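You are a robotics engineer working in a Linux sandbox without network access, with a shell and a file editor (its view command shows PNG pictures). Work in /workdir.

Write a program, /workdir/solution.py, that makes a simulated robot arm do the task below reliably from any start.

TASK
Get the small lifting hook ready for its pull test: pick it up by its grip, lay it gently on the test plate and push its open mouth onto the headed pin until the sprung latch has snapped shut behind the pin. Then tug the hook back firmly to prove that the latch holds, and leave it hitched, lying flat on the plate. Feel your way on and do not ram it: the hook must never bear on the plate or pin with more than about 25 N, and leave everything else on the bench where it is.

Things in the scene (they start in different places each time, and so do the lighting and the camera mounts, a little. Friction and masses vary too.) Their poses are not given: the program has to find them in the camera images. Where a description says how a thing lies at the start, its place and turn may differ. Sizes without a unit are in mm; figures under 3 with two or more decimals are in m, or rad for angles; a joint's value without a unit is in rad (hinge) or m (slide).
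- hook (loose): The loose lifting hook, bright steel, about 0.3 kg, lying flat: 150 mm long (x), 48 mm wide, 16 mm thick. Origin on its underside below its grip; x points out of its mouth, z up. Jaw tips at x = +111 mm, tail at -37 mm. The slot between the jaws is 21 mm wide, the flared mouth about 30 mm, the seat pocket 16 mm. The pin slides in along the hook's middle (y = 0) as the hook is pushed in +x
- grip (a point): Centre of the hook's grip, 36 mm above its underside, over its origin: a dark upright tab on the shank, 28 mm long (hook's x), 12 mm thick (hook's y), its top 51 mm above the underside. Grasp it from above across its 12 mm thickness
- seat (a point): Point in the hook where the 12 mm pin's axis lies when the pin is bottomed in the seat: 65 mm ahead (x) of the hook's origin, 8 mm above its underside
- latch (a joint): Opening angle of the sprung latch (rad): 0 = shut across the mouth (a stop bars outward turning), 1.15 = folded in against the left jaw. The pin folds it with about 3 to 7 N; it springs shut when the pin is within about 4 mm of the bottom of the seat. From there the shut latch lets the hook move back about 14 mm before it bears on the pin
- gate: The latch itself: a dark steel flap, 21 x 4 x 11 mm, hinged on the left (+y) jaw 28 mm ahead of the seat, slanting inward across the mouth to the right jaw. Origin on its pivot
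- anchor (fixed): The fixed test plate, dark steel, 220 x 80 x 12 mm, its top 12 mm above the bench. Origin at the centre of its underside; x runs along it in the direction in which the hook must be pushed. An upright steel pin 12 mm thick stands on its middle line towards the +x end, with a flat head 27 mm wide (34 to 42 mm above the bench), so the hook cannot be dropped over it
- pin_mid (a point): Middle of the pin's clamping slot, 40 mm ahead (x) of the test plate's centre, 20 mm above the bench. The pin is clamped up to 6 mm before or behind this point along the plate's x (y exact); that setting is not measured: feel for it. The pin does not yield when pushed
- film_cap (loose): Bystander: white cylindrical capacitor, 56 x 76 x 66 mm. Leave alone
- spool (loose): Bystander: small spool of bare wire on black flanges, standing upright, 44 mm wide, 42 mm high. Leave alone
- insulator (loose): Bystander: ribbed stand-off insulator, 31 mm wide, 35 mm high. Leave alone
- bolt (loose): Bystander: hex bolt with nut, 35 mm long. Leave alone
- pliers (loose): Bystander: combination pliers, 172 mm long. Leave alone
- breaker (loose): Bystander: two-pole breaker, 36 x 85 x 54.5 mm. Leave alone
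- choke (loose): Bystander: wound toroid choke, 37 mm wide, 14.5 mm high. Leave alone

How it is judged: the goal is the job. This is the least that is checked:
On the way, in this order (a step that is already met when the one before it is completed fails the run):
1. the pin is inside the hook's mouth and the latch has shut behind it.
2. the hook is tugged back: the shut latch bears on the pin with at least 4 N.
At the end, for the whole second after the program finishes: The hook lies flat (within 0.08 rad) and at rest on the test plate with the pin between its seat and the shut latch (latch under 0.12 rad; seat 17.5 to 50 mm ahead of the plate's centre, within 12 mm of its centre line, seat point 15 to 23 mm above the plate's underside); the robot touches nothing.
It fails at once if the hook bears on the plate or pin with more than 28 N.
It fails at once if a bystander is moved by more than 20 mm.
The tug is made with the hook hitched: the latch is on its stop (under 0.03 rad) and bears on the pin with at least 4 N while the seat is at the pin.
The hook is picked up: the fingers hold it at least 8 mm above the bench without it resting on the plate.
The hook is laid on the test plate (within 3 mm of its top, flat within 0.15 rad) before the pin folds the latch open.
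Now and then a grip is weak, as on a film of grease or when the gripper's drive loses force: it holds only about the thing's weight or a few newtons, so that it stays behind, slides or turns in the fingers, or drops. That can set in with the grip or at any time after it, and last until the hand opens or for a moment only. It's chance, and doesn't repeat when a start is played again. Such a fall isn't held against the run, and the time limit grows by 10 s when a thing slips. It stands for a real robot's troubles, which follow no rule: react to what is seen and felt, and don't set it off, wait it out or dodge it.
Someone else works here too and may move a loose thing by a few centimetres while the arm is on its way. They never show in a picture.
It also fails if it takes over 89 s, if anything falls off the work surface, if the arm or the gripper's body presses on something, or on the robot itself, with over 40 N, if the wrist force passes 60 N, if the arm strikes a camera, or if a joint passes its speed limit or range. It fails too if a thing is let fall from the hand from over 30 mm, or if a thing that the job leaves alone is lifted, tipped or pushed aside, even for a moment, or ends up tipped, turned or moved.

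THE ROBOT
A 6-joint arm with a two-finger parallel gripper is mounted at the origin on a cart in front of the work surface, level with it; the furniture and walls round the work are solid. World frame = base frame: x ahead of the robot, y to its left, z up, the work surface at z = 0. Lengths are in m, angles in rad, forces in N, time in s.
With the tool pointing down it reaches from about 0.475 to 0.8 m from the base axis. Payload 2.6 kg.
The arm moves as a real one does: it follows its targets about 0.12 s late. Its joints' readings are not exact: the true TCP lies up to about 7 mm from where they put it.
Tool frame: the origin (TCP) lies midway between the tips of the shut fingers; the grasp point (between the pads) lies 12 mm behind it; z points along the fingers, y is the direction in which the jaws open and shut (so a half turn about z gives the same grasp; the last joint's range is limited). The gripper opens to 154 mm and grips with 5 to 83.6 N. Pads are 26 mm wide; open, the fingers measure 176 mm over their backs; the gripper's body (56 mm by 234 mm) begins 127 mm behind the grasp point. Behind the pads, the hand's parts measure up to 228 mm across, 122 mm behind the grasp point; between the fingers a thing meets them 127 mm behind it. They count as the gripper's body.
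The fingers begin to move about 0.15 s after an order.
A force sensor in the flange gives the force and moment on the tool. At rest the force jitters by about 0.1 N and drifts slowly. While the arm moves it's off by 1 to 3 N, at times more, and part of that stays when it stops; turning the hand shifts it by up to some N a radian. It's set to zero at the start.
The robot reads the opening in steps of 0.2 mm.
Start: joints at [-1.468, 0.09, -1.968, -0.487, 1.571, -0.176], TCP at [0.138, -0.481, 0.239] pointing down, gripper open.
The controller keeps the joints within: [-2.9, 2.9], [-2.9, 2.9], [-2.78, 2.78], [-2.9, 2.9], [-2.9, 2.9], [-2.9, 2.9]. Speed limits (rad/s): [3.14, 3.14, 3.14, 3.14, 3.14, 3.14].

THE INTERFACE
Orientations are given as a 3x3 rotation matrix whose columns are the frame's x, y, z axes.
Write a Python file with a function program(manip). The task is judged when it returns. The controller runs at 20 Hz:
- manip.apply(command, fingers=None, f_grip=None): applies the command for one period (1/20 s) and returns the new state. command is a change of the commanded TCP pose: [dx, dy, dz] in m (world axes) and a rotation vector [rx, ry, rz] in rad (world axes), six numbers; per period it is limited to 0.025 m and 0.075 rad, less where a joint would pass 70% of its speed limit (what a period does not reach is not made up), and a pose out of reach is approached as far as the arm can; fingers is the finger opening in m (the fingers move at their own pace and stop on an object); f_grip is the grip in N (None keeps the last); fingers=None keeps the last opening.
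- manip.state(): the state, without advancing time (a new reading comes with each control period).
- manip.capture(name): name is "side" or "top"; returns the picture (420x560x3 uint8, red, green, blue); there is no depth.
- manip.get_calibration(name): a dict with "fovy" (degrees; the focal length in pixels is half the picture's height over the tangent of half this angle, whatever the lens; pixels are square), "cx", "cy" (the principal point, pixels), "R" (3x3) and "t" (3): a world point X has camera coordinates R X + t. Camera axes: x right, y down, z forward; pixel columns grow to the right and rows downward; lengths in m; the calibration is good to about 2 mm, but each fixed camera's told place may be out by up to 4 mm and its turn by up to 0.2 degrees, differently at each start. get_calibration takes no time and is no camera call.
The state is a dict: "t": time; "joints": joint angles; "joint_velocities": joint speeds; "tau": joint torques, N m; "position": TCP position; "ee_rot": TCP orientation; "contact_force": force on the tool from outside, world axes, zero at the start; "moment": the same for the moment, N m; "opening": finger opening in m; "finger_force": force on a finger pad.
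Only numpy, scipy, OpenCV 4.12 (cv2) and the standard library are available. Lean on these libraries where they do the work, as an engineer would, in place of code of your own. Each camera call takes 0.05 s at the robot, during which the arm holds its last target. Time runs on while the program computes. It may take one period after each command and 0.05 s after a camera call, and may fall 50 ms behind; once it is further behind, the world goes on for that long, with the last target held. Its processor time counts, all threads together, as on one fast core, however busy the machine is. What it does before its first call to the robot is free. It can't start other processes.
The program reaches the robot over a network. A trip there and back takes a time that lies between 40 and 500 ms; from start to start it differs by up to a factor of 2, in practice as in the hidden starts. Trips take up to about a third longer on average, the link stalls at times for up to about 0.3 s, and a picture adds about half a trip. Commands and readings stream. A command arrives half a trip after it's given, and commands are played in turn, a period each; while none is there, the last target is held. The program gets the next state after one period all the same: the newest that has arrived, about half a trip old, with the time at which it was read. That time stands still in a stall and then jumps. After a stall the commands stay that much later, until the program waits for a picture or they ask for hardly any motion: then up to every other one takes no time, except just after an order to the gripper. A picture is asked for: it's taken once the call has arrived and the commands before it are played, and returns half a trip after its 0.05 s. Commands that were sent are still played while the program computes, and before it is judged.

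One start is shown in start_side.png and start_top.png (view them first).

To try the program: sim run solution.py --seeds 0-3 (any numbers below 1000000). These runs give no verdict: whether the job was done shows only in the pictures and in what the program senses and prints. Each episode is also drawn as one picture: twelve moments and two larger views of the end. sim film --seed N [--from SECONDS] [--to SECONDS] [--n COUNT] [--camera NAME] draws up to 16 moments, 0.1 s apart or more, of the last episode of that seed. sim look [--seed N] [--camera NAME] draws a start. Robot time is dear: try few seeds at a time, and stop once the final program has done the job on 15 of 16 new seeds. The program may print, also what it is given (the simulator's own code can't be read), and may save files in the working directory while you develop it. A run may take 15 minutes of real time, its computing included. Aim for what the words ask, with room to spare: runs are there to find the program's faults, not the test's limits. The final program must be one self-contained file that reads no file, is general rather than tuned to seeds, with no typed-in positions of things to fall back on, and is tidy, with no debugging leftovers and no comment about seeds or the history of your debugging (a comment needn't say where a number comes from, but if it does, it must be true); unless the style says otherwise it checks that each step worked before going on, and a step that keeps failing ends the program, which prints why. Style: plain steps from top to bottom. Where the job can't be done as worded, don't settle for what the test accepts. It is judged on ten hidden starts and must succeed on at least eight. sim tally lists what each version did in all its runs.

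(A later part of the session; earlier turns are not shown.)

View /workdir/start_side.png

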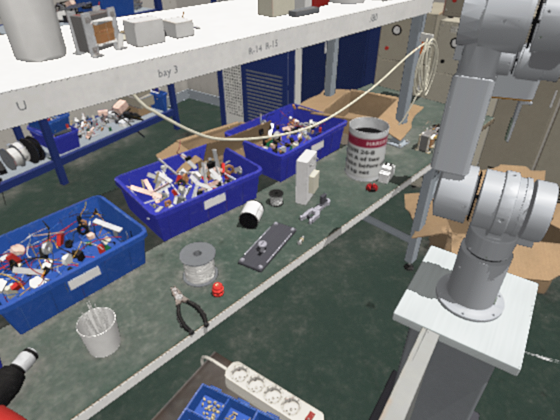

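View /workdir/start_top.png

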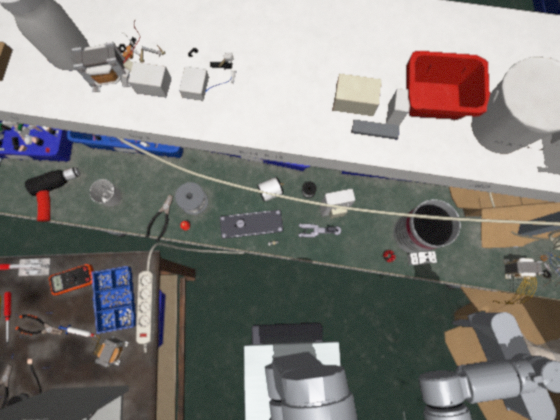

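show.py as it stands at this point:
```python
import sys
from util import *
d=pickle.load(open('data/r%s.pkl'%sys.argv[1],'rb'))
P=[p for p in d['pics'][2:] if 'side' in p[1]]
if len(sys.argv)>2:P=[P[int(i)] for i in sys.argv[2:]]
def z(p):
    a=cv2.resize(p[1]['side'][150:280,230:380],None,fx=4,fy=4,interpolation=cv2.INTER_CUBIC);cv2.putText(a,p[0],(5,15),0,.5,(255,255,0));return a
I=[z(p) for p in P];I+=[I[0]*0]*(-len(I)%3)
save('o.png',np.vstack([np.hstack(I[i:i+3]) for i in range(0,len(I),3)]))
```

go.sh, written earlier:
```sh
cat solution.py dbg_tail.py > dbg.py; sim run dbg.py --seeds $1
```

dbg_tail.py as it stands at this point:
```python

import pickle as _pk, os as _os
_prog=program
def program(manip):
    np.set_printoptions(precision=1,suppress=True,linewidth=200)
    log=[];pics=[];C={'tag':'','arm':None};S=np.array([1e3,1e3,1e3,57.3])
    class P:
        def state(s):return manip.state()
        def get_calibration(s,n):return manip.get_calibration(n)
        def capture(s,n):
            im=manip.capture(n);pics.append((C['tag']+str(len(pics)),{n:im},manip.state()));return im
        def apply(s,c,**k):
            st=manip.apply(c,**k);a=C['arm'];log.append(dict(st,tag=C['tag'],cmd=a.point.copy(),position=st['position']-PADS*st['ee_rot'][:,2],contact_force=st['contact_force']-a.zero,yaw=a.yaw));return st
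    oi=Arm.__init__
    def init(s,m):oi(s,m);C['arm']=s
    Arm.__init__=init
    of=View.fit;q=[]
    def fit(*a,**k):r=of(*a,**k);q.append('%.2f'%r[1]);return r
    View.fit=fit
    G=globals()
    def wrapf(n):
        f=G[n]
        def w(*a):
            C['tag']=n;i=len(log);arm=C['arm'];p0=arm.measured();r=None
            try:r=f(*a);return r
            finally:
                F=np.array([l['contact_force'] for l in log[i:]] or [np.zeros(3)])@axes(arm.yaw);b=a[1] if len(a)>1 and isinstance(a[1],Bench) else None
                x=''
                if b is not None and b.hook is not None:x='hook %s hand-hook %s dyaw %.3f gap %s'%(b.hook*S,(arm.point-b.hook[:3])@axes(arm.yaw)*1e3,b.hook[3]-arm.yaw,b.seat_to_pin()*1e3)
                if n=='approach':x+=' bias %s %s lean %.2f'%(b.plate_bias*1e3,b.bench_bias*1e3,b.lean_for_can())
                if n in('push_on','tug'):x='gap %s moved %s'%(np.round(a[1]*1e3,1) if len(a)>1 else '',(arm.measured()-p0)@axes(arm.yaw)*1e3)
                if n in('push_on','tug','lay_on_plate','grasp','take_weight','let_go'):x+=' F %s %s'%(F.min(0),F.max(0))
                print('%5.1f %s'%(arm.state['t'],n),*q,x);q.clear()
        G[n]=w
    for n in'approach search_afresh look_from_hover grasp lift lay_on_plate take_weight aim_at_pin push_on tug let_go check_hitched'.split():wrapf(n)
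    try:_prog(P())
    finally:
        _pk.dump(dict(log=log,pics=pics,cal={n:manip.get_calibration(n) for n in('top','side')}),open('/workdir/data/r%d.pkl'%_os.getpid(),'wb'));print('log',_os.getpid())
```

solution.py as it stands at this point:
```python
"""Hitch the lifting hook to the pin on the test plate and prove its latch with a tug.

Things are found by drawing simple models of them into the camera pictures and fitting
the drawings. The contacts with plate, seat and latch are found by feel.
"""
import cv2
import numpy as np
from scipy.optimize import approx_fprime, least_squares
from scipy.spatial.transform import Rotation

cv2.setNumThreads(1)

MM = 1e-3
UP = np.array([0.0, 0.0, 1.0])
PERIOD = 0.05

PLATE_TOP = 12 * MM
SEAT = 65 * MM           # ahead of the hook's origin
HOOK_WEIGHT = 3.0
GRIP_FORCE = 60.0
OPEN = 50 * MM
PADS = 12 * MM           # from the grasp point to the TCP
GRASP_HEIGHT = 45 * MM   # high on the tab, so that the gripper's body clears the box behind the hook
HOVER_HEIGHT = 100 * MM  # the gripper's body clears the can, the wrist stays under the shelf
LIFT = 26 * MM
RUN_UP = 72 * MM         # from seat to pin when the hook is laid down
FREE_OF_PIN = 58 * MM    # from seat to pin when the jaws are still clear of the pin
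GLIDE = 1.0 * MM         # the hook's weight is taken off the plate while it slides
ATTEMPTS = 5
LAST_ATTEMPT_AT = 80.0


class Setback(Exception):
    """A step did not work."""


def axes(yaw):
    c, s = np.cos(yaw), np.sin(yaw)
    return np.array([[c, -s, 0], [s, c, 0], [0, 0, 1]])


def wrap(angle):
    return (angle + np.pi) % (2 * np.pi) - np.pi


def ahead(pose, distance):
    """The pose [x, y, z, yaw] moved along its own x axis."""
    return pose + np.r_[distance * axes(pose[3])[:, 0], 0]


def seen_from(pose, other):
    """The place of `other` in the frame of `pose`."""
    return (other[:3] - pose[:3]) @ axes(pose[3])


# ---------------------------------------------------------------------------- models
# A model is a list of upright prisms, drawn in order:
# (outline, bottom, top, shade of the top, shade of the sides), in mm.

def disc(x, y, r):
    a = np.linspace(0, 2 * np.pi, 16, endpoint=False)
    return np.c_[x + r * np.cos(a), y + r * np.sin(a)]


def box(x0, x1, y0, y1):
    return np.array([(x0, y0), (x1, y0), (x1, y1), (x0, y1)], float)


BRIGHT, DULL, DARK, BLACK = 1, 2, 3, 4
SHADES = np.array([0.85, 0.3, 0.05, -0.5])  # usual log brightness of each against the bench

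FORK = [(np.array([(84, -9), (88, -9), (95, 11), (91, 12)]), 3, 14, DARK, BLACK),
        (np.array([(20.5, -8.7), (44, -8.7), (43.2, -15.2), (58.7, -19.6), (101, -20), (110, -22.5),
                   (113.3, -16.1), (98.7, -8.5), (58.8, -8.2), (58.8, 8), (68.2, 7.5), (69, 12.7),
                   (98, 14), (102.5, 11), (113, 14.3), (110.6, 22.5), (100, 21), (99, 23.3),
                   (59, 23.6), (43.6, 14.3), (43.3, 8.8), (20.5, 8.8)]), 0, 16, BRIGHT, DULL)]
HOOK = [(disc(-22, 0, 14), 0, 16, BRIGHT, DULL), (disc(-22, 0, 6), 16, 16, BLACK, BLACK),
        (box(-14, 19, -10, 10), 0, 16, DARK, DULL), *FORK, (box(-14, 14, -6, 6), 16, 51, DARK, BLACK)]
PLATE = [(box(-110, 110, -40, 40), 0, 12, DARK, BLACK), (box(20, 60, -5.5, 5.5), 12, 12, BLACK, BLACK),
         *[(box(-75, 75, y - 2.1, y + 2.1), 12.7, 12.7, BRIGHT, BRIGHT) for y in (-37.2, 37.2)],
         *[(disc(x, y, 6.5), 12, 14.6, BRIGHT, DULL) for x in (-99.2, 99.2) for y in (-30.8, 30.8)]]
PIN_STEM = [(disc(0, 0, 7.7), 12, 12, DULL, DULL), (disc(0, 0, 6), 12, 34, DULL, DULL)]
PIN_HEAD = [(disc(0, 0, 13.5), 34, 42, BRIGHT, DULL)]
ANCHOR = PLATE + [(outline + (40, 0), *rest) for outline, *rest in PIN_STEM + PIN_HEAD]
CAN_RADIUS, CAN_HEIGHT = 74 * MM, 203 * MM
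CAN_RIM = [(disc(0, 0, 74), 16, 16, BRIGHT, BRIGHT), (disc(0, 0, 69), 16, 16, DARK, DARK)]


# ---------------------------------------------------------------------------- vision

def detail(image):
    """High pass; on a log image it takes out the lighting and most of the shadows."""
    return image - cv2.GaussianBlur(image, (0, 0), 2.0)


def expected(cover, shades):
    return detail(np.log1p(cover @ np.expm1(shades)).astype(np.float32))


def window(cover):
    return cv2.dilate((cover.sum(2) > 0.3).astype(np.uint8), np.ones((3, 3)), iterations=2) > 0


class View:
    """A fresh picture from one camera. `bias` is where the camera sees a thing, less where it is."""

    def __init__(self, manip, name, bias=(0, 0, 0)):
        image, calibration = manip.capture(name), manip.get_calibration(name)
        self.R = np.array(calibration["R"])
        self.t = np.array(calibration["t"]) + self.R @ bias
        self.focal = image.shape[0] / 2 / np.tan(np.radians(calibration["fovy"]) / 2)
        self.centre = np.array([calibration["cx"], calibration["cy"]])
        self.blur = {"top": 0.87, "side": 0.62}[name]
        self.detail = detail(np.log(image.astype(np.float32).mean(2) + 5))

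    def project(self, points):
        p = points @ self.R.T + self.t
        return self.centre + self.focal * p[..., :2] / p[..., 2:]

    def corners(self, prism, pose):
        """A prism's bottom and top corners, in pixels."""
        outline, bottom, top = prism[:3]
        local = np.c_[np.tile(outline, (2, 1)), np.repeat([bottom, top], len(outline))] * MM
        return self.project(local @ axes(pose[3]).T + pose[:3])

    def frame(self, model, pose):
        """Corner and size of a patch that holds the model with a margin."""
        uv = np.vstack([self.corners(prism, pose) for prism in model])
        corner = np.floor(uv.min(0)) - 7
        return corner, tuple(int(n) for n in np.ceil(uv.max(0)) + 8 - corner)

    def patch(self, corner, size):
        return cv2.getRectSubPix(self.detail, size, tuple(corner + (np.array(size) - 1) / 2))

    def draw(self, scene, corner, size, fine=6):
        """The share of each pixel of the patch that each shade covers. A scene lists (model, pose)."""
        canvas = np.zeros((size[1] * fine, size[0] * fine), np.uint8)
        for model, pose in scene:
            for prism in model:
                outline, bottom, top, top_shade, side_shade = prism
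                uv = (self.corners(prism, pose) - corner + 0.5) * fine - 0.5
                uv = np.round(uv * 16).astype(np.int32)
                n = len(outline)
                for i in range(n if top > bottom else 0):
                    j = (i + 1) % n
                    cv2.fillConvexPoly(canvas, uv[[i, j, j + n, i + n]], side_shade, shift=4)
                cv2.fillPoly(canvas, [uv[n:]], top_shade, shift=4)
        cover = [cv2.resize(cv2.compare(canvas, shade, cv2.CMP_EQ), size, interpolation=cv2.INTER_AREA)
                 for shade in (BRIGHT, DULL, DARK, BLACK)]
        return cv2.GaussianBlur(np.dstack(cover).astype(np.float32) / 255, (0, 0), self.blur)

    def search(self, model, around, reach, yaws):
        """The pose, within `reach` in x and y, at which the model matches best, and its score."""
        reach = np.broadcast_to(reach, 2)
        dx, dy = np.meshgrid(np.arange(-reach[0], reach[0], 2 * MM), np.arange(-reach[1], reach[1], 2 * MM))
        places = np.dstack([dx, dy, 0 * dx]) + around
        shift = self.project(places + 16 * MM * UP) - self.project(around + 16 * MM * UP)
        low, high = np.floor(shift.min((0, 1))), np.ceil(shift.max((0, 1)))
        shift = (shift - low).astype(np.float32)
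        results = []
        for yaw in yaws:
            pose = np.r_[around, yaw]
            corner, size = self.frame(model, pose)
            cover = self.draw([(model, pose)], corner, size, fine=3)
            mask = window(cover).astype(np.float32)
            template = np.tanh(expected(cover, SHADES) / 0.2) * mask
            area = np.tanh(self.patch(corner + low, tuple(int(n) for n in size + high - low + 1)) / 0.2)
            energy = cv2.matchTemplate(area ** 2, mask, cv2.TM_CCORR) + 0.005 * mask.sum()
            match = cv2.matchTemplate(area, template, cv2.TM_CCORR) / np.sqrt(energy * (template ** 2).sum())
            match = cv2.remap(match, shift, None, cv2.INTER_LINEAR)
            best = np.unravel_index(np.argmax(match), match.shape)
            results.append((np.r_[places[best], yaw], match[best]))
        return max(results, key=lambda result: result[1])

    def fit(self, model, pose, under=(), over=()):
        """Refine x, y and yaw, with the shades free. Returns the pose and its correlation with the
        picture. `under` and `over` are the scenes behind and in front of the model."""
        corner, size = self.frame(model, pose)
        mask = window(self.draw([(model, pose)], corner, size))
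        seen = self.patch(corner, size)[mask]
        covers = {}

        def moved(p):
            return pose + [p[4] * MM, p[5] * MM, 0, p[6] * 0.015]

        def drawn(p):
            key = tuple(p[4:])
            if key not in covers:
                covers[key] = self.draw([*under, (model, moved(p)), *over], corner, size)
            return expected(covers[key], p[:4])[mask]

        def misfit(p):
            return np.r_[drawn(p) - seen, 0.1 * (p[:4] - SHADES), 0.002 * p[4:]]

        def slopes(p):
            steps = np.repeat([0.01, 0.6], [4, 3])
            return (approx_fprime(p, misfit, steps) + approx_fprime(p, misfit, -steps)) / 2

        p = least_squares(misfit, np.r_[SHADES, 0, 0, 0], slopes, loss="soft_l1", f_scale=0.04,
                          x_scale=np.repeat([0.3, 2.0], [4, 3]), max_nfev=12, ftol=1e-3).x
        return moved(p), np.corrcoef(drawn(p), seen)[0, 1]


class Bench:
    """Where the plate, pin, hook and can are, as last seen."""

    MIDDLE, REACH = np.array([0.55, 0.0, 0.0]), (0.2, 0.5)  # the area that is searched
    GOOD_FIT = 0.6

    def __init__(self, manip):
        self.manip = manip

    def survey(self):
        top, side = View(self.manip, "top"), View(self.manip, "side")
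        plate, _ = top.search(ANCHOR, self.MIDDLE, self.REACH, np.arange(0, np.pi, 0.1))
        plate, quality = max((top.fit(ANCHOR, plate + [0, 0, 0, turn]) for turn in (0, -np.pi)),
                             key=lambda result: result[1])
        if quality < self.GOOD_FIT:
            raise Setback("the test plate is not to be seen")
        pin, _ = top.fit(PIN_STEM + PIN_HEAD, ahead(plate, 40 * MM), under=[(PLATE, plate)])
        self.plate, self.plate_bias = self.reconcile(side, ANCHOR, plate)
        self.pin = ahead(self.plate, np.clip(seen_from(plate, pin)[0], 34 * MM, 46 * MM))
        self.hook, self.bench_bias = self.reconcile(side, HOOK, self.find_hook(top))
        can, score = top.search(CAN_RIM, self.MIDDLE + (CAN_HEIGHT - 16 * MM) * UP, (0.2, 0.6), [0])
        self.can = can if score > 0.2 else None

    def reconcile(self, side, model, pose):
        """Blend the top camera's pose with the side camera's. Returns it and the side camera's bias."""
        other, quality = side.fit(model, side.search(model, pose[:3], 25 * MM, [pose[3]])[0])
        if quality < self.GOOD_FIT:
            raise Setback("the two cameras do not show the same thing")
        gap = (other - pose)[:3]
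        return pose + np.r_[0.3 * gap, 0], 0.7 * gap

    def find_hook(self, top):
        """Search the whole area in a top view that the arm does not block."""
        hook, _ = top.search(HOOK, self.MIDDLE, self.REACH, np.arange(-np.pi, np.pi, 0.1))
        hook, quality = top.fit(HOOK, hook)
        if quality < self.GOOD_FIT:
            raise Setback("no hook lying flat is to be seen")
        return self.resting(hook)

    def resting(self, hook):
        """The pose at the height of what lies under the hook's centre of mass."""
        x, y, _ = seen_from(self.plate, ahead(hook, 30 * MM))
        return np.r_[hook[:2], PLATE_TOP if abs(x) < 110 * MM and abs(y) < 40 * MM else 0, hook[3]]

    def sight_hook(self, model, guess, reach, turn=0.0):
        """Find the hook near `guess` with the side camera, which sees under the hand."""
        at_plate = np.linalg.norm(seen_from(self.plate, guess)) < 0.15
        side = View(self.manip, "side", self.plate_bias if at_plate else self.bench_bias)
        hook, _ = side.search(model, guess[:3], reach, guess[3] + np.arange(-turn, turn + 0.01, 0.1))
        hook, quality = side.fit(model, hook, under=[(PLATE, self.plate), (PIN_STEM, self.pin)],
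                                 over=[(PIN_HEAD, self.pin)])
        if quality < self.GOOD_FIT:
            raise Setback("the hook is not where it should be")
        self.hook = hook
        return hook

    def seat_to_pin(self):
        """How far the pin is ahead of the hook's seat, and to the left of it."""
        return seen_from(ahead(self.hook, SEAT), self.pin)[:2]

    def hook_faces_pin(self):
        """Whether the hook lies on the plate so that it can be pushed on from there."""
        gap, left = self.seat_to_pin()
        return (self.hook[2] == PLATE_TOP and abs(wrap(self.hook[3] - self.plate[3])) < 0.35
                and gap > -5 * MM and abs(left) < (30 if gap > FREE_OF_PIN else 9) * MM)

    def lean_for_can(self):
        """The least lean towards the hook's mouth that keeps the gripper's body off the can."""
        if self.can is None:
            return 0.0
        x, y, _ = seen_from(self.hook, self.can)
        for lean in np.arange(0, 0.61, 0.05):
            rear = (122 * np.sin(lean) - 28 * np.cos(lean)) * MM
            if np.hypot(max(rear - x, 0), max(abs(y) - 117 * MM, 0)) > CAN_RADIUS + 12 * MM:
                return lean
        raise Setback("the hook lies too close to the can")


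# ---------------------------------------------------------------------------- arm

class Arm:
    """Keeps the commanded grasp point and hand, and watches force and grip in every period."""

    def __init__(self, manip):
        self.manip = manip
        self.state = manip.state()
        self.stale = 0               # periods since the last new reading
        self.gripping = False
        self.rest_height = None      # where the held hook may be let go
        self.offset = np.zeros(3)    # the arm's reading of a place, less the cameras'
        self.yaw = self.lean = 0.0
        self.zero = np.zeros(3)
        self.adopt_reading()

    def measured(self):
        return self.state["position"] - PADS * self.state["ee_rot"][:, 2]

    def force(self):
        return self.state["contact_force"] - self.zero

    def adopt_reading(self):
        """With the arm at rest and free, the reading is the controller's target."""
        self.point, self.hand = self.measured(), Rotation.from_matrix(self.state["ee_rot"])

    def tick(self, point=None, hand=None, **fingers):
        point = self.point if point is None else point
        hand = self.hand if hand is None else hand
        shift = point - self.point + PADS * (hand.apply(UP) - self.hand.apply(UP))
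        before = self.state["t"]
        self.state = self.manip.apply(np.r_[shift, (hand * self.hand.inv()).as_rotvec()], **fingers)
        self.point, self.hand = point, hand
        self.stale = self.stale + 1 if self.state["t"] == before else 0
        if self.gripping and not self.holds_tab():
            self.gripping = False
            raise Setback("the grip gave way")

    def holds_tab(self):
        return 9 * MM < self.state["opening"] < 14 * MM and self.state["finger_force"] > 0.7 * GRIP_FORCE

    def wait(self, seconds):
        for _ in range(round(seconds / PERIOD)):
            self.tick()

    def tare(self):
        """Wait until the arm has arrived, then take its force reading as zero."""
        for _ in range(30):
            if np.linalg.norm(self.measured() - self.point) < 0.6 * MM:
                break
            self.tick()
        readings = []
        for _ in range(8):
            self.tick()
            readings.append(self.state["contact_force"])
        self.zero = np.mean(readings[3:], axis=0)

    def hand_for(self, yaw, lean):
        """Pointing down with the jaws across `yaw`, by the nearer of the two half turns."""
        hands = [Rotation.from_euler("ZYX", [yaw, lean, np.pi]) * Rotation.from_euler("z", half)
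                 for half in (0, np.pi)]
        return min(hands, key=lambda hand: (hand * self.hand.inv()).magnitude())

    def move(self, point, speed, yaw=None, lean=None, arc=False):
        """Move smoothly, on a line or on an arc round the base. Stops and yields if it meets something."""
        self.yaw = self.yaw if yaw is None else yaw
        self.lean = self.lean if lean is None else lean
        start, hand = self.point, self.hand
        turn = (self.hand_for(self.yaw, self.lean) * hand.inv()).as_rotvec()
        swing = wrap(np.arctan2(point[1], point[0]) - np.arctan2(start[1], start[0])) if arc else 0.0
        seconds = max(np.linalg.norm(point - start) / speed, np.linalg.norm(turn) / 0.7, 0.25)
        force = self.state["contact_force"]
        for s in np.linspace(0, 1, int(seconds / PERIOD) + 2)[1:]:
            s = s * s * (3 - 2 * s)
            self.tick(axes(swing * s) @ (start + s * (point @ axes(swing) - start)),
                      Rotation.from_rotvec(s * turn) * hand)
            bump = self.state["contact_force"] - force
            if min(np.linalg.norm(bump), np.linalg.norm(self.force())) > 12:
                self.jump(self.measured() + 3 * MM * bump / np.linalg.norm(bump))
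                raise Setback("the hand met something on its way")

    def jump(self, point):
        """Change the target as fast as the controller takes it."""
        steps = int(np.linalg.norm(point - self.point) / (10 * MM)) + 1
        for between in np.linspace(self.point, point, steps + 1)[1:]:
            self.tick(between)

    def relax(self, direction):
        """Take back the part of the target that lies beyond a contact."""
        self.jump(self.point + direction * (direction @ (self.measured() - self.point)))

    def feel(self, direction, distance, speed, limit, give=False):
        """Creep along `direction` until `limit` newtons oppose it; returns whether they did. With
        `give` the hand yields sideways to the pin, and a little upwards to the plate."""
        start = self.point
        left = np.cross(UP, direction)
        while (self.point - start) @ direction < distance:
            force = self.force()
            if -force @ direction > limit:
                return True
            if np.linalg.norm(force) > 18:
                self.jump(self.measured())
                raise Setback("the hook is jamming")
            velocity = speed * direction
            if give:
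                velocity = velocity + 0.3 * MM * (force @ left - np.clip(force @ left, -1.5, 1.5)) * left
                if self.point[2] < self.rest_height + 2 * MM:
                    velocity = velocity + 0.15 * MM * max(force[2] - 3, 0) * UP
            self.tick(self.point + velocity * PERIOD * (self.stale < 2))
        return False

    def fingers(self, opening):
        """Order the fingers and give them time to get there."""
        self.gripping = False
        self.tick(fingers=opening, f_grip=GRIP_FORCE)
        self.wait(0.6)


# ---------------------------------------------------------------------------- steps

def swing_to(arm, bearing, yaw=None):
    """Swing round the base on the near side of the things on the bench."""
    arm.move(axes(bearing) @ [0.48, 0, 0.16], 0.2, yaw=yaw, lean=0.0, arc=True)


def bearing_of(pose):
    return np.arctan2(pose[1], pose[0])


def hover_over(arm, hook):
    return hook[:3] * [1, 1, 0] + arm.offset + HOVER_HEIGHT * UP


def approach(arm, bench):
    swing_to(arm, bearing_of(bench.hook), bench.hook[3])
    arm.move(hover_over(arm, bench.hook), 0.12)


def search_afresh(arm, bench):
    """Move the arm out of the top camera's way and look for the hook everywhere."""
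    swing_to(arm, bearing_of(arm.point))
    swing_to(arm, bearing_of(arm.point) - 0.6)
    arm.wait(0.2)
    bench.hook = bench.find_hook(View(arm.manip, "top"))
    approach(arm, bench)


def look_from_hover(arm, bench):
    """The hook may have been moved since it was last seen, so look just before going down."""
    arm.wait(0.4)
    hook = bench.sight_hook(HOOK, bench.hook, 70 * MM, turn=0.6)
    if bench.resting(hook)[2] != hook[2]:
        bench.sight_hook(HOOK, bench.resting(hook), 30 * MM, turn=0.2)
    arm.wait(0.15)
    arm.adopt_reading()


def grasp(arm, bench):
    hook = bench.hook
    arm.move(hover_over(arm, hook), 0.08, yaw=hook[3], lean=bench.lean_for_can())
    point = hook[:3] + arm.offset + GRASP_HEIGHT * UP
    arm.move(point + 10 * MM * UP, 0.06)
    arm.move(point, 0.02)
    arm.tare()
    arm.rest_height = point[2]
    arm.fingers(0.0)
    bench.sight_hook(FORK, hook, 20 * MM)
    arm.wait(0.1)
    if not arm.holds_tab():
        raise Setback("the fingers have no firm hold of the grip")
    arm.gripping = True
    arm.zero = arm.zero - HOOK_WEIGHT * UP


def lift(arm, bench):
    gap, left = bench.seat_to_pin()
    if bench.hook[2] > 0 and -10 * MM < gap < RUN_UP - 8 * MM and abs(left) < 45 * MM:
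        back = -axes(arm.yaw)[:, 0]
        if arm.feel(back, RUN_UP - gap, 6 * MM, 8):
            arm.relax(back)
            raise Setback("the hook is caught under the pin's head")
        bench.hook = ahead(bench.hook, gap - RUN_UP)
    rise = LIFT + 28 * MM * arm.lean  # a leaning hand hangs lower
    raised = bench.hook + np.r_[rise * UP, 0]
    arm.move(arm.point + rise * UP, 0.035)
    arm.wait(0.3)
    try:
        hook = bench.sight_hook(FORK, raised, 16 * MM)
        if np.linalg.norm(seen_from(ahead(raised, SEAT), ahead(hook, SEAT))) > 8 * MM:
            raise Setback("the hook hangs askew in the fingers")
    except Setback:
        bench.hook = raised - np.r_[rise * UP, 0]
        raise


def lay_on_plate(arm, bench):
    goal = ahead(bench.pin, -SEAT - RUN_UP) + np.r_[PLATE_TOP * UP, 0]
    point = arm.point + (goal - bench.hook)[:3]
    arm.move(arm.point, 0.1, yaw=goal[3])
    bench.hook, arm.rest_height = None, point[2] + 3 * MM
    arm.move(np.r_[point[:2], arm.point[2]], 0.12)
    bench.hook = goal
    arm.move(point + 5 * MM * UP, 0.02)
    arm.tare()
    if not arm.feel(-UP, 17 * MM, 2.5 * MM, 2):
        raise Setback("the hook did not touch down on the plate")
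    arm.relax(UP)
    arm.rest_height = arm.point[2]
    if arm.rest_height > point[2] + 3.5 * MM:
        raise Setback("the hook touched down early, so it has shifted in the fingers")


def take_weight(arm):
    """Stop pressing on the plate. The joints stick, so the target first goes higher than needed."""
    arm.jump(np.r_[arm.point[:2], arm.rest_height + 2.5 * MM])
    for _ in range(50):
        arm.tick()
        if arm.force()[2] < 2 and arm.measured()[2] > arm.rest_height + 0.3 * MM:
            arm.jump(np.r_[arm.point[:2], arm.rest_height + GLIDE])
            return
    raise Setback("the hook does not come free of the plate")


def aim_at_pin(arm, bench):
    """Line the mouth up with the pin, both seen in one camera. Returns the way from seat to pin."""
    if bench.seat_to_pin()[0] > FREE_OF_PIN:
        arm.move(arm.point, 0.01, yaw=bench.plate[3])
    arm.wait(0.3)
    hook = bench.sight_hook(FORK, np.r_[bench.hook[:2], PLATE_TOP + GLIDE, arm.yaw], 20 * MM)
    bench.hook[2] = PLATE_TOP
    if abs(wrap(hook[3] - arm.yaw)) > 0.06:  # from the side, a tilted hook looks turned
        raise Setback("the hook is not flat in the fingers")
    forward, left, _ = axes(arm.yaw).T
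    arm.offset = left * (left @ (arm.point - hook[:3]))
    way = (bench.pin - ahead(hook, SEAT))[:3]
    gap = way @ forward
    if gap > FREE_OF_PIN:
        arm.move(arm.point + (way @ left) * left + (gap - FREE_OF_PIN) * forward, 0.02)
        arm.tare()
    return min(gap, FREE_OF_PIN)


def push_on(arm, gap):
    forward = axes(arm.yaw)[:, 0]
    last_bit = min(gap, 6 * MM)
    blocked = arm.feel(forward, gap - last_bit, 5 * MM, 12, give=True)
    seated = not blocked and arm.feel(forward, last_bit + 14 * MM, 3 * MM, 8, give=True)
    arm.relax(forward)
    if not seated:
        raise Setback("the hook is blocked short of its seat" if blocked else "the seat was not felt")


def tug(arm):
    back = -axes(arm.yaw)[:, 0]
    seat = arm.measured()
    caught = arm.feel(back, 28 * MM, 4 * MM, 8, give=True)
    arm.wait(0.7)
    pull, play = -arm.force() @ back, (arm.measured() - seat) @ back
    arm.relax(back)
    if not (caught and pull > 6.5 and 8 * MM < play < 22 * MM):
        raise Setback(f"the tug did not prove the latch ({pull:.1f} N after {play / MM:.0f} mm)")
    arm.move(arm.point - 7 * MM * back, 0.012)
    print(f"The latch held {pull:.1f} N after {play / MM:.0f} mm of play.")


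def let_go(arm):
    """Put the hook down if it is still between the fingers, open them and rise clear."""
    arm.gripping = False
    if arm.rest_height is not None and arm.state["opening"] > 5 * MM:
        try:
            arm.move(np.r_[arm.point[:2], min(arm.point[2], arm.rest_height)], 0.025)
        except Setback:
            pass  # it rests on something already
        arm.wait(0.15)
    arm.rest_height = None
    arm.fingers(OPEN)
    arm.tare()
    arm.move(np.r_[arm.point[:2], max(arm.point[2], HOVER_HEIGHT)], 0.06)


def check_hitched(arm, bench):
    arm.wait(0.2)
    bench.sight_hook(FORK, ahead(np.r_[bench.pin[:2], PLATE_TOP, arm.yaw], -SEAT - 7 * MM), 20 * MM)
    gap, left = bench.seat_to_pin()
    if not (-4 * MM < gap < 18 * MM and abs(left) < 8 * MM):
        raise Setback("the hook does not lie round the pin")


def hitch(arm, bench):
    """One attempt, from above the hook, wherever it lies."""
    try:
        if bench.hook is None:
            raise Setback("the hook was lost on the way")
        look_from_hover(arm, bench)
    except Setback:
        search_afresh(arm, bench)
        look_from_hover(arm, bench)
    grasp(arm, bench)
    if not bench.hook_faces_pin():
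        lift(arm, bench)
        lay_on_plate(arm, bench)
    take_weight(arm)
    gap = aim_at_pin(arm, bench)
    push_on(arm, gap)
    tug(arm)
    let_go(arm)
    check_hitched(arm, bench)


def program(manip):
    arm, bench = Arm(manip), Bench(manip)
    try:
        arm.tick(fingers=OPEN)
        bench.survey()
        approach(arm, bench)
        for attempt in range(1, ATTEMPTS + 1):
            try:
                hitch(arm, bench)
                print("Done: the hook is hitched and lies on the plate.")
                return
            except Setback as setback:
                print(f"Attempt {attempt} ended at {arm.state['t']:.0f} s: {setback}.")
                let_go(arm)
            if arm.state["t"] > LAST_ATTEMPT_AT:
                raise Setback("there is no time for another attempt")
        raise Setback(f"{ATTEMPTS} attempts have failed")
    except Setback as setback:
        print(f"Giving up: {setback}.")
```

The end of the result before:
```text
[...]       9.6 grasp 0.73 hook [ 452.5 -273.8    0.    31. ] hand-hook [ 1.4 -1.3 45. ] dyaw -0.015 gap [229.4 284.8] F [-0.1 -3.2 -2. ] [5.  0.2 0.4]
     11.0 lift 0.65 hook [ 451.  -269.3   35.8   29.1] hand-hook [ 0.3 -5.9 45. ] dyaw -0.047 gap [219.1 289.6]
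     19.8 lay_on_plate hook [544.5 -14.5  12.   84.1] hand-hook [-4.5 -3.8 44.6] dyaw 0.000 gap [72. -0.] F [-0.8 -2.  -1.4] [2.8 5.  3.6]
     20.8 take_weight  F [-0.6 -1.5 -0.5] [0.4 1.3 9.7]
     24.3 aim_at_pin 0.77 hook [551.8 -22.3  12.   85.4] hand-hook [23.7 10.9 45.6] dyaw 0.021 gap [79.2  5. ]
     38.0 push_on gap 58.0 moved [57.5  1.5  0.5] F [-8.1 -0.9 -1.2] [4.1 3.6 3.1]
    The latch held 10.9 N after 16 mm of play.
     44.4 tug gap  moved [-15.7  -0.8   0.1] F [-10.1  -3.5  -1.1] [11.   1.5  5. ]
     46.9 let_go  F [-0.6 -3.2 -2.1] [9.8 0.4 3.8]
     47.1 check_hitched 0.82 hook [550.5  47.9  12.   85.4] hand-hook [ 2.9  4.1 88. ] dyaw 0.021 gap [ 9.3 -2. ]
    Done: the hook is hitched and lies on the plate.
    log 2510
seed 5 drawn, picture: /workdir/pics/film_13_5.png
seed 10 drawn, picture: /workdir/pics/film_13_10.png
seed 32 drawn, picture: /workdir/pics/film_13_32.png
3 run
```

```bash
cd /workdir; python3 show.py 2508 0 1 2; cp o.png o1.png; python3 show.py 2509 3 4 1;cp o.png o2.png; python3 show.py 2510 1 2 3; python3 -c "
import cv2,numpy as np
cv2.imwrite('o.png',np.vstack([cv2.imread(f) for f in('o1.png','o2.png','o.png')]))"
```

View /workdir/o.png

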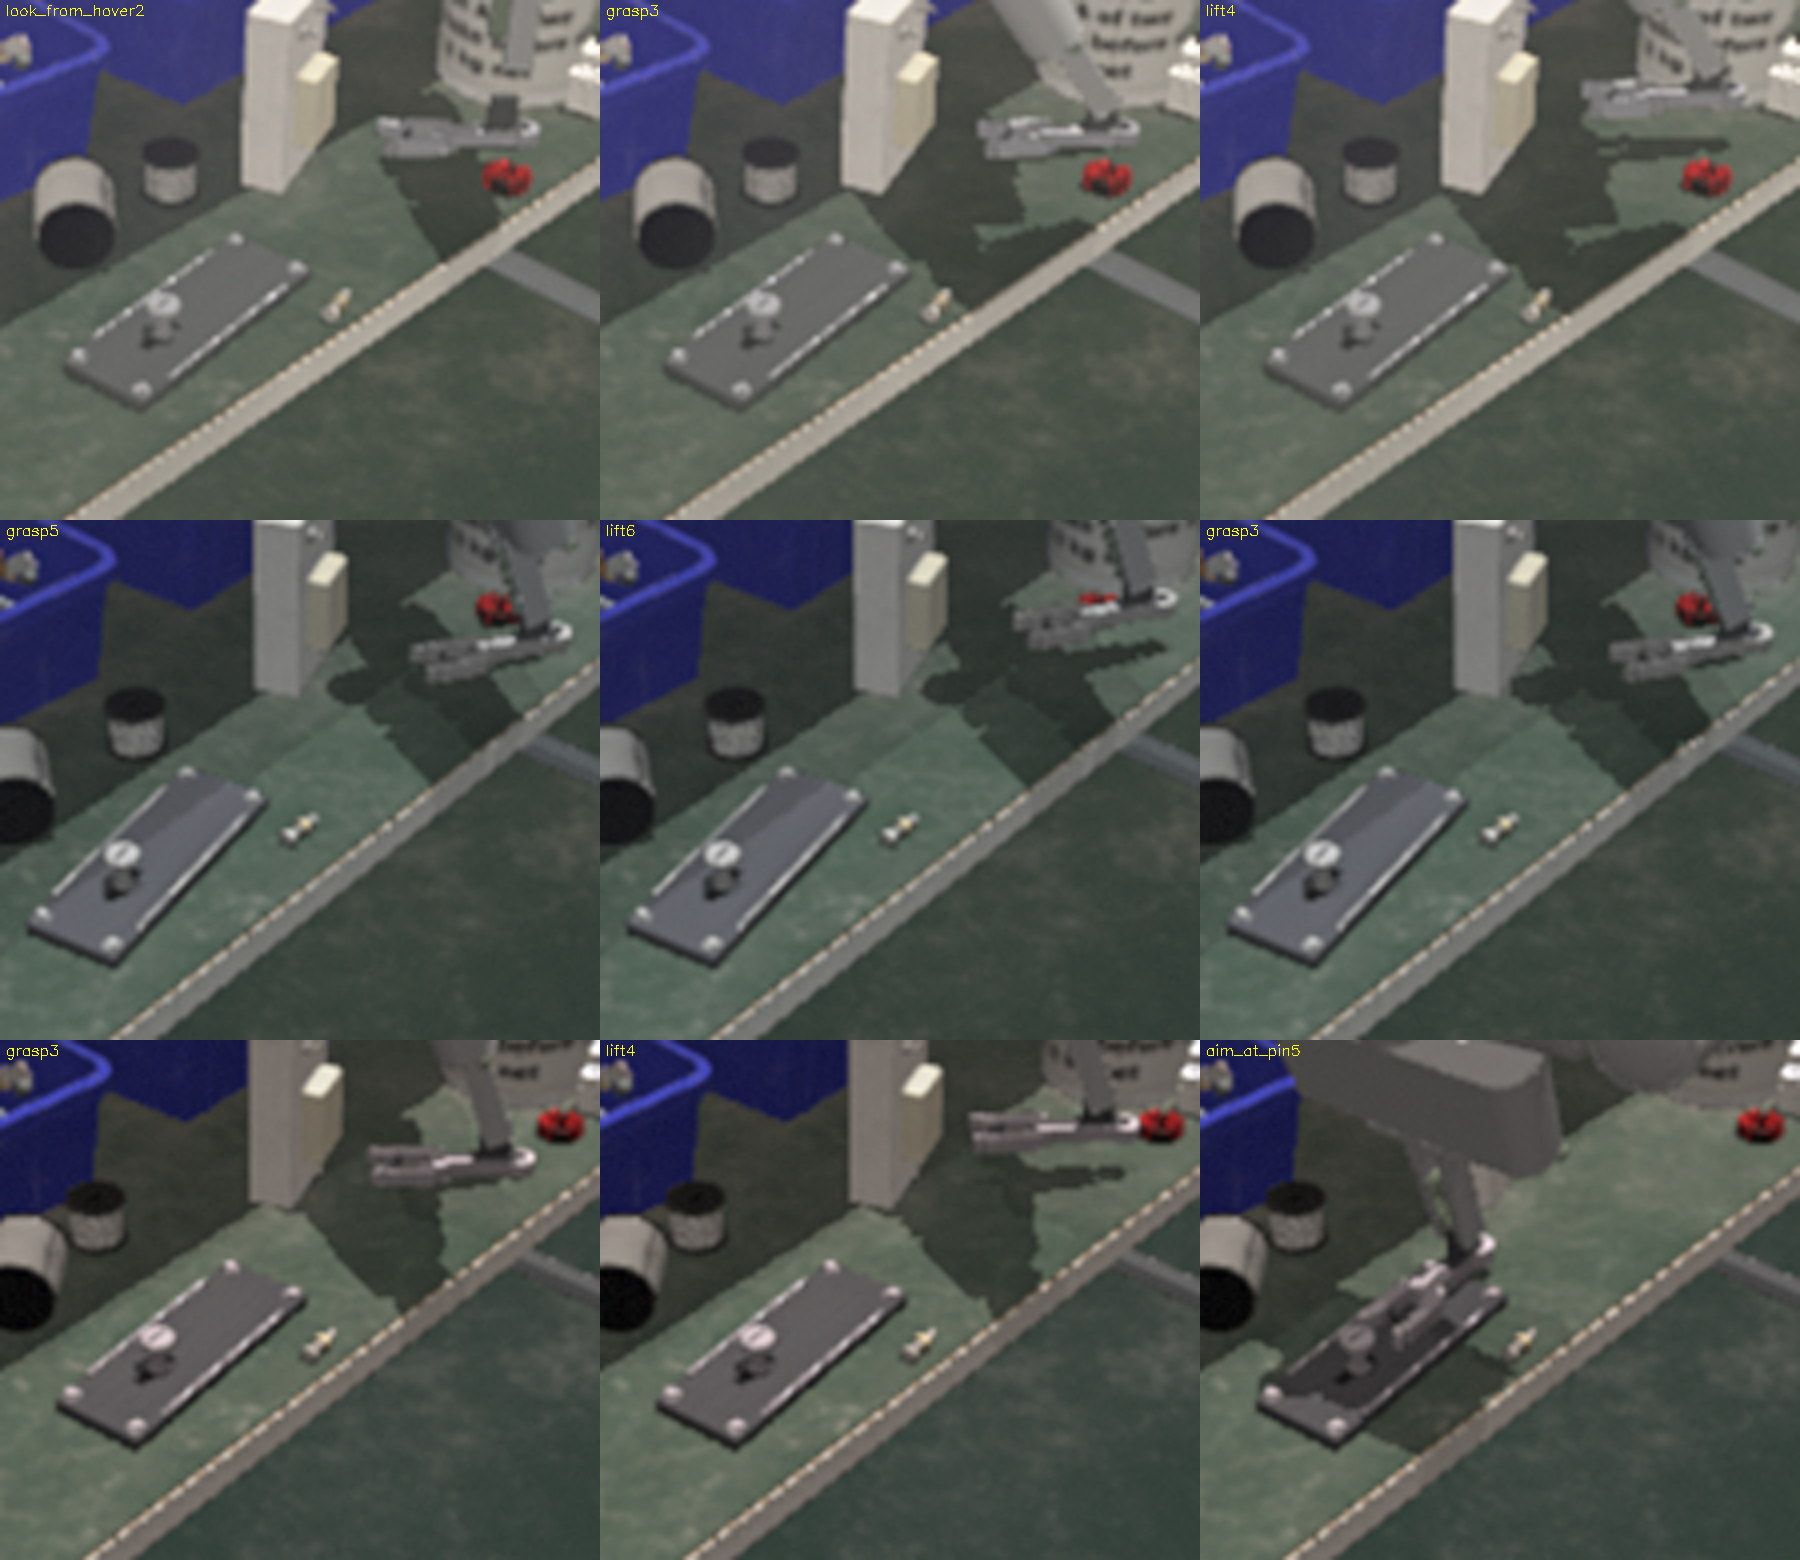

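```bash
cd /workdir; python3 - <<'E'
s=open('solution.py').read()
def rep(a,b):
    global s
    assert s.count(a)==1,a
    s=s.replace(a,b)
def between(a,b,new):
    global s
    i=s.index(a);j=s.index(b,i);s=s[:i]+new+s[j:]
rep("PADS = 12 * MM           # from the grasp point to the TCP\n","PADS = 12 * MM           # from the grasp point to the TCP\nSENSOR = 250 * MM        # from the force sensor to the grasp point\n")
rep("LAST_ATTEMPT_AT = 80.0","LAST_ATTEMPT_AT = 77.0")
rep("    GOOD_FIT = 0.6\n","    CLEAR_FIT, GOOD_FIT, FAIR_FIT = 0.85, 0.65, 0.5\n")
rep('''Returns it and the side camera's bias."""''','''Returns it and each camera's bias."""''')
rep('''        if quality < self.GOOD_FIT:
            raise Setback("the two''','''        if quality < self.FAIR_FIT:
            raise Setback("the two''')
rep("np.r_[0.3 * gap, 0], 0.7 * gap",'np.r_[0.3 * gap, 0], {"top": -0.3 * gap, "side": 0.7 * gap}')
between("    def sight_hook","    def seat_to_pin",'''    def at_plate(self, pose):
        return np.linalg.norm(seen_from(self.plate, pose)) < 0.15

    def sight_hook(self, camera, model, guess, reach, turn=0.0, needed=FAIR_FIT):
        """Look for the hook near `guess`; returns whether it was seen. At the plate the camera's bias
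        is the one measured on the plate, so the hook is placed relative to the pin."""
        bias = self.plate_bias if self.at_plate(guess) else self.bench_bias
        view = View(self.manip, camera, bias[camera])
        hook, _ = view.search(model, guess[:3], reach, guess[3] + np.arange(-turn, turn + 0.01, 0.1))
        hook, quality = view.fit(model, hook, under=[(PLATE, self.plate), (PIN_STEM, self.pin)],
                                 over=[(PIN_HEAD, self.pin)])
        if quality > needed:
            self.hook = hook
        return quality > needed

''')
rep("        self.zero = np.zeros(3)\n","        self.zero = self.zero_moment = np.zeros(3)\n")
rep('''            readings.append(self.state["contact_force"])
        self.zero = np.mean(readings[3:], axis=0)''','''            readings.append([self.state["contact_force"], self.state["moment"]])
        self.zero, self.zero_moment = np.mean(readings[3:], axis=0)''')
rep('''        """Order the fingers and give them time to get there."""
        self.gripping = False
        self.tick(fingers=opening, f_grip=GRIP_FORCE)
        self.wait(0.6)
''','''        """Order the fingers and wait until they have moved and stopped."""
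        self.gripping = False
        self.tick(fingers=opening, f_grip=GRIP_FORCE)
        for _ in range(40):
            self.tick()
            if abs(self.state["opening"] - opening) < 2 * MM or (opening == 0 and self.state["finger_force"] > 3):
                break
        self.wait(0.3)
''')
between("def look_from_hover","def grasp",'''def look_from_hover(arm, bench):
    """The hook may have been moved since it was last seen, so look just before going down. The top
    camera is the surer one if the arm leaves the fork in its view; the side camera sees under the hand."""
    arm.wait(0.4)
    guess = bench.hook
    seen = not bench.at_plate(guess) and bench.sight_hook("top", FORK, guess, 70 * MM, 0.6, bench.CLEAR_FIT)
    seen = seen or bench.sight_hook("side", HOOK, guess, 70 * MM, 0.6)
    if seen and bench.resting(bench.hook)[2] != bench.hook[2]:
        seen = bench.sight_hook("side", HOOK, bench.resting(bench.hook), 30 * MM, 0.2)
    arm.wait(0.15)
    arm.adopt_reading()
    return seen


''')
rep('''    bench.sight_hook(FORK, hook, 20 * MM)
    arm.wait(0.1)
''','')
between("    rise = LIFT","def lay_on_plate",'''    empty, empty_moment = arm.zero + HOOK_WEIGHT * UP, arm.zero_moment
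    arm.rest_height += 2 * MM
    arm.move(arm.point + (LIFT + 28 * MM * arm.lean) * UP, 0.035)  # a leaning hand hangs lower
    arm.tare()
    weight = (empty - arm.zero) @ UP
    nose_down = (arm.zero_moment - empty_moment) @ axes(arm.yaw)[:, 1] + weight * SENSOR * np.sin(arm.lean)
    if weight < 0.5 * HOOK_WEIGHT or nose_down < 12 * MM * weight:
        raise Setback("the hand does not carry the whole hook")


''')
rep('''    point = arm.point + (goal - bench.hook)[:3]
    arm.move(arm.point, 0.1, yaw=goal[3])
''','''    point = goal[:3] + arm.offset + GRASP_HEIGHT * UP
    arm.move(arm.point, 0.1, yaw=goal[3])  # turn first, so that the jaws swing away from the box
''')
between("def aim_at_pin","    forward, left, _ =",'''def aim_at_pin(arm, bench, carried):
    """Line the mouth up with the pin, both seen in one camera. Returns the way from seat to pin."""
    if bench.seat_to_pin()[0] > FREE_OF_PIN:
        arm.move(arm.point, 0.01, yaw=bench.plate[3])
    arm.wait(0.3)
    if not bench.sight_hook("side", FORK, np.r_[bench.hook[:2], PLATE_TOP + GLIDE, arm.yaw], 22 * MM):
        raise Setback("the hook is not to be seen on the plate")
    hook = bench.hook = bench.resting(bench.hook)
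    if carried and abs(wrap(hook[3] - arm.yaw)) > 0.06:  # from the side, a tilted hook looks turned
        raise Setback("the hook is not flat in the fingers")
''')
between("def check_hitched","def program",'''def check_hitched(arm, bench):
    arm.wait(0.2)
    guess = ahead(np.r_[bench.pin[:2], PLATE_TOP, arm.yaw], -SEAT - 7 * MM)
    seen = bench.sight_hook("side", FORK, guess, 25 * MM)
    gap, left = bench.seat_to_pin()
    if not (seen and -4 * MM < gap < 18 * MM and abs(left) < 8 * MM):
        raise Setback("the hook is not seen to lie round the pin")


def hitch(arm, bench):
    """One attempt, from above the hook, wherever it lies."""
    if bench.hook is None or not look_from_hover(arm, bench):
        search_afresh(arm, bench)
        look_from_hover(arm, bench)  # if this shows nothing, the fresh sighting stands
    grasp(arm, bench)
    carried = not bench.hook_faces_pin()
    if carried:
        lift(arm, bench)
        lay_on_plate(arm, bench)
    take_weight(arm)
    gap = aim_at_pin(arm, bench, carried)
    push_on(arm, gap)
    tug(arm)
    let_go(arm)
    check_hitched(arm, bench)


''')
open('solution.py','w').write(s)
d=open('dbg_tail.py').read()
d=d.replace("b.plate_bias*1e3,b.bench_bias*1e3","b.plate_bias['side']*1e3,b.bench_bias['side']*1e3")
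d=d.replace("r=None\n","r=None;z0=arm.zero+3*UP;m0=arm.zero_moment\n").replace("                print('%5.1f","                if n=='lift':W=(z0-arm.zero)[2];x='W %.2f lever %.1f'%(W,((arm.zero_moment-m0)@axes(arm.yaw)[:,1]/W+SENSOR*np.sin(arm.lean))*1e3)\n                print('%5.1f")
open('dbg_tail.py','w').write(d)
E
sh go.sh 10,32,17,39
```

```text
seed 10: ran (55.28 s, 0.94 s of it while the program computed)
  peaks (forces smoothed over 0.04 s; joint_speed as a share of its limit): {'wrist_N': 12.35, 'joint_speed': 0.51}
  printed:
      4.5 approach 0.89 0.78 0.98 0.91 0.97 0.87 hook [ 460.5 -320.1    0.    37.8] hand-hook [  0.   0. 100.] dyaw 0.000 gap [268.5 286.1] bias [-1.3  4.8  0. ] [-0.1  4.6  0. ] lean 0.60
      5.9 look_from_hover 0.90 hook [ 459.8 -319.6    0.    37.1] hand-hook [ -0.8  -2.7 103.6] dyaw -0.011 gap [265.6 289. ]
      5.9 grasp hook [ 459.8 -319.6    0.    37.1] hand-hook [ -0.8  -2.7 103.6] dyaw -0.011 gap [265.6 289. ] F [0. 0. 0.] [0. 0. 0.]
    Attempt 1 ended at 6 s: the hook lies too close to the can.
      6.9 let_go  F [-0.2 -0.4 -0.8] [2.  1.1 0.5]
      8.3 look_from_hover 0.91 hook [ 460.4 -319.7    0.    37.3] hand-hook [ -1.3  -2.1 102.7] dyaw -0.009 gap [266.  288.5]
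     13.6 grasp hook [ 460.4 -319.7    0.    37.3] hand-hook [ 0.  0. 45.] dyaw 0.000 gap [266.  288.5] F [-2.4 -2.1 -2.6] [2.1 1.  1.4]
     15.7 lift W 3.83 lever 47.2
     25.3 lay_on_plate hook [537.2 -26.2  12.   85. ] hand-hook [ 0.   0.  46.2] dyaw 0.000 gap [72.  0.] F [-2.9 -1.3 -1.8] [0.8 2.3 2.4]
     26.2 take_weight  F [-0.2 -0.8 -0.1] [1.1 1.8 8.5]
     29.4 aim_at_pin 0.70 hook [544.1 -30.5  12.   86.7] hand-hook [21.4 12.5 47.2] dyaw 0.029 gap [75.9  3.1]
     42.4 push_on gap 58.0 moved [55.2  0.2  0.5] F [-8.5 -1.1 -1. ] [2.6 2.5 1.5]
    The latch held 11.7 N after 15 mm of play.
     48.6 tug gap  moved [-15.6  -1.1  -0.7] F [-11.   -3.3  -1.1] [11.7  1.   1.9]
     52.8 let_go  F [-0.4 -3.7 -1.9] [11.7  0.5  4.1]
     53.0 check_hitched 0.71 hook [541.4  36.9  12.   84.8] hand-hook [ 1.1  3.8 88. ] dyaw -0.004 gap [ 8.8 -1.1]
    Done: the hook is hitched and lies on the plate.
    log 2625
seed 32: ran (61.43 s, 1.06 s of it while the program computed)
  peaks (forces smoothed over 0.04 s; joint_speed as a share of its limit): {'wrist_N': 11.85, 'joint_speed': 0.47}
  printed:
      3.8 approach 0.90 0.74 0.98 0.94 0.97 0.88 hook [ 435.1 -295.3    0.    45.9] hand-hook [  0.   0. 100.] dyaw 0.000 gap [363.1 226.2] bias [-1.2 -1.   0. ] [-0.7  1.5  0. ] lean 0.40
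      4.9 look_from_hover 0.94 hook [ 435.1 -295.2    0.    45.7] hand-hook [ -1.5  -1.9 103.8] dyaw -0.004 gap [362.2 227.6]
      8.6 grasp hook [ 435.1 -295.2    0.    45.7] hand-hook [ 0.  0. 45.] dyaw 0.000 gap [362.2 227.6] F [-1.8 -2.1 -0.7] [1.8 3.3 2.8]
     11.3 lift W 3.14 lever 29.8
     19.9 lay_on_plate hook [568.7  32.5  12.   89.2] hand-hook [ 0.   0.  44.5] dyaw 0.000 gap [72. -0.] F [-2.4 -1.7 -2.5] [0.7 1.7 2.9]
     22.5 take_weight  F [0.6 0.6 4.7] [1.3 1.9 9.4]
    Attempt 1 ended at 22 s: the hook does not come free of the plate.
     26.5 let_go  F [-0.5 -1.9 -1.1] [1.5 1.2 9.4]
     27.5 look_from_hover 0.76 hook [573.5  34.1  12.   89.7] hand-hook [-1.7  5.  87.5] dyaw 0.008 gap [70.4  3.8]
     31.1 grasp hook [573.5  34.1  12.   89.7] hand-hook [ 0.  0. 45.] dyaw 0.000 gap [70.4  3.8] F [-2.  -1.4 -1.9] [2.2 1.7 3.4]
     31.9 take_weight  F [-0.2 -0.9 -0.5] [0.5 0.3 3.8]
     35.0 aim_at_pin 0.84 hook [573.9  34.5  12.   88.8] hand-hook [11.6  6.2 46. ] dyaw -0.008 gap [69.9  6.3]
     49.6 push_on gap 58.0 moved [59.7  2.2  0.4] F [-8.3 -0.5 -1.2] [2.7 4.2 2.5]
    The latch held 10.2 N after 16 mm of play.
     56.1 tug gap  moved [-16.1  -0.4   0.6] F [-9.9 -3.3 -1.7] [10.5  2.   3.8]
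     59.3 let_go  F [-0.8 -2.6 -2.9] [7.7 0.6 3.6]
     59.5 check_hitched 0.82 hook [567.8  96.1  12.   89.9] hand-hook [ 1.1  2.1 88. ] dyaw 0.011 gap [ 8.5 -2.6]
    Done: the hook is hitched and lies on the plate.
    log 2629
seed 17: ran (48.4 s, 0.92 s of it while the program computed)
  peaks (forces smoothed over 0.04 s; joint_speed as a share of its limit): {'wrist_N': 12.28, 'joint_speed': 0.4}
  printed:
      4.3 approach 0.83 0.71 0.96 0.85 0.93 0.77 hook [ 434.8 -272.7    0.    57.3] hand-hook [  0.   0. 100.] dyaw 0.000 gap [323.7 108.5] bias [ 2.2 -4.7  0. ] [ 3.6 -7.7  0. ] lean 0.00
      5.5 look_from_hover 0.93 hook [ 435.5 -273.4    0.    57.8] hand-hook [ -1.4  -0.4 103.8] dyaw 0.009 gap [324.9 106.1]
      9.2 grasp hook [ 435.5 -273.4    0.    57.8] hand-hook [ 0.  0. 45.] dyaw 0.000 gap [324.9 106.1] F [-1.2 -2.1 -1.5] [1.3 0.2 1.3]
     11.3 lift W 3.66 lever 31.0
     18.9 lay_on_plate hook [542.6 -23.5  12.   85.5] hand-hook [ 0.   0.  44.6] dyaw 0.000 gap [72.  0.] F [-1.3 -0.5 -1.3] [1.8 2.1 2.5]
     20.1 take_weight  F [-0.1 -1.5 -1. ] [ 0.9  2.7 11.3]
     23.1 aim_at_pin 0.86 hook [544.  -23.5  12.   86.7] hand-hook [13.8  1.3 45.6] dyaw 0.022 gap [71.9 -1.6]
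     36.7 push_on gap 58.0 moved [56.7  2.7 -0.3] F [-8.5 -1.5 -0.9] [3.2 3.8 2.3]
    The latch held 11.6 N after 15 mm of play.
     43.1 tug gap  moved [-15.4  -0.8   0.5] F [-10.8  -3.5  -1.9] [11.7  0.5  4.3]
     45.9 let_go  F [-0.6 -2.7 -2.3] [10.6  0.8  3.3]
     46.1 check_hitched 0.89 hook [547.5  38.5  12.   86.5] hand-hook [ 0.   1.9 88. ] dyaw 0.018 gap [ 9.8 -1.4]
    Done: the hook is hitched and lies on the plate.
    log 2628
seed 39: ran (46.32 s, 0.88 s of it while the program computed)
  peaks (forces smoothed over 0.04 s; joint_speed as a share of its limit): {'wrist_N': 11.2, 'joint_speed': 0.24}
  printed:
      4.4 approach 0.93 0.78 0.98 0.94 0.98 0.95 hook [ 519.9 -210.4    0.    92.6] hand-hook [  0.   0. 100.] dyaw 0.000 gap [286.1 -60.4] bias [1.5 0.8 0. ] [1.2 1.9 0. ] lean 0.00
      5.5 look_from_hover 0.91 hook [ 521.2 -210.1    0.    93.5] hand-hook [ -2.5   1.3 103.6] dyaw 0.015 gap [284.9 -64.4]
      8.9 grasp hook [ 521.2 -210.1    0.    93.5] hand-hook [ 0.  0. 45.] dyaw 0.000 gap [284.9 -64.4] F [-0.8 -1.7 -3.6] [0.9 1.6 1.6]
     10.8 lift W 3.35 lever 36.5
     17.2 lay_on_plate hook [551.    6.6  12.   84.5] hand-hook [ 0.  0. 45.] dyaw 0.000 gap [72.  0.] F [-2.1 -2.1 -1.1] [1.1 1.7 3.1]
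     18.2 take_weight  F [-0.1 -1.8 -0.5] [ 0.9  2.3 10.5]
     21.3 aim_at_pin 0.92 hook [556.5   9.2  12.   86. ] hand-hook [ 7.9  8.9 46. ] dyaw 0.025 gap [69.   1.9]
     35.4 push_on gap 58.0 moved [58.4  1.9  0.1] F [-8.3 -0.8 -1.2] [1.9 4.1 1.1]
    The latch held 10.4 N after 15 mm of play.
     41.6 tug gap  moved [-15.6  -0.5   0.8] F [-9.4 -2.8 -1.7] [10.5  1.6  4.4]
     44.2 let_go  F [-0.7 -2.2 -2.2] [6.8 1.1 3.9]
     44.4 check_hitched 0.93 hook [557.   70.5  12.   86.2] hand-hook [-3.2  5.5 88. ] dyaw 0.029 gap [ 7.8 -2.3]
    Done: the hook is hitched and lies on the plate.
    log 2631
seed 10 drawn, picture: /workdir/pics/film_17_10.png
seed 17 drawn, picture: /workdir/pics/film_17_17.png
seed 32 drawn, picture: /workdir/pics/film_17_32.png
seed 39 drawn, picture: /workdir/pics/film_17_39.png
4 run
```

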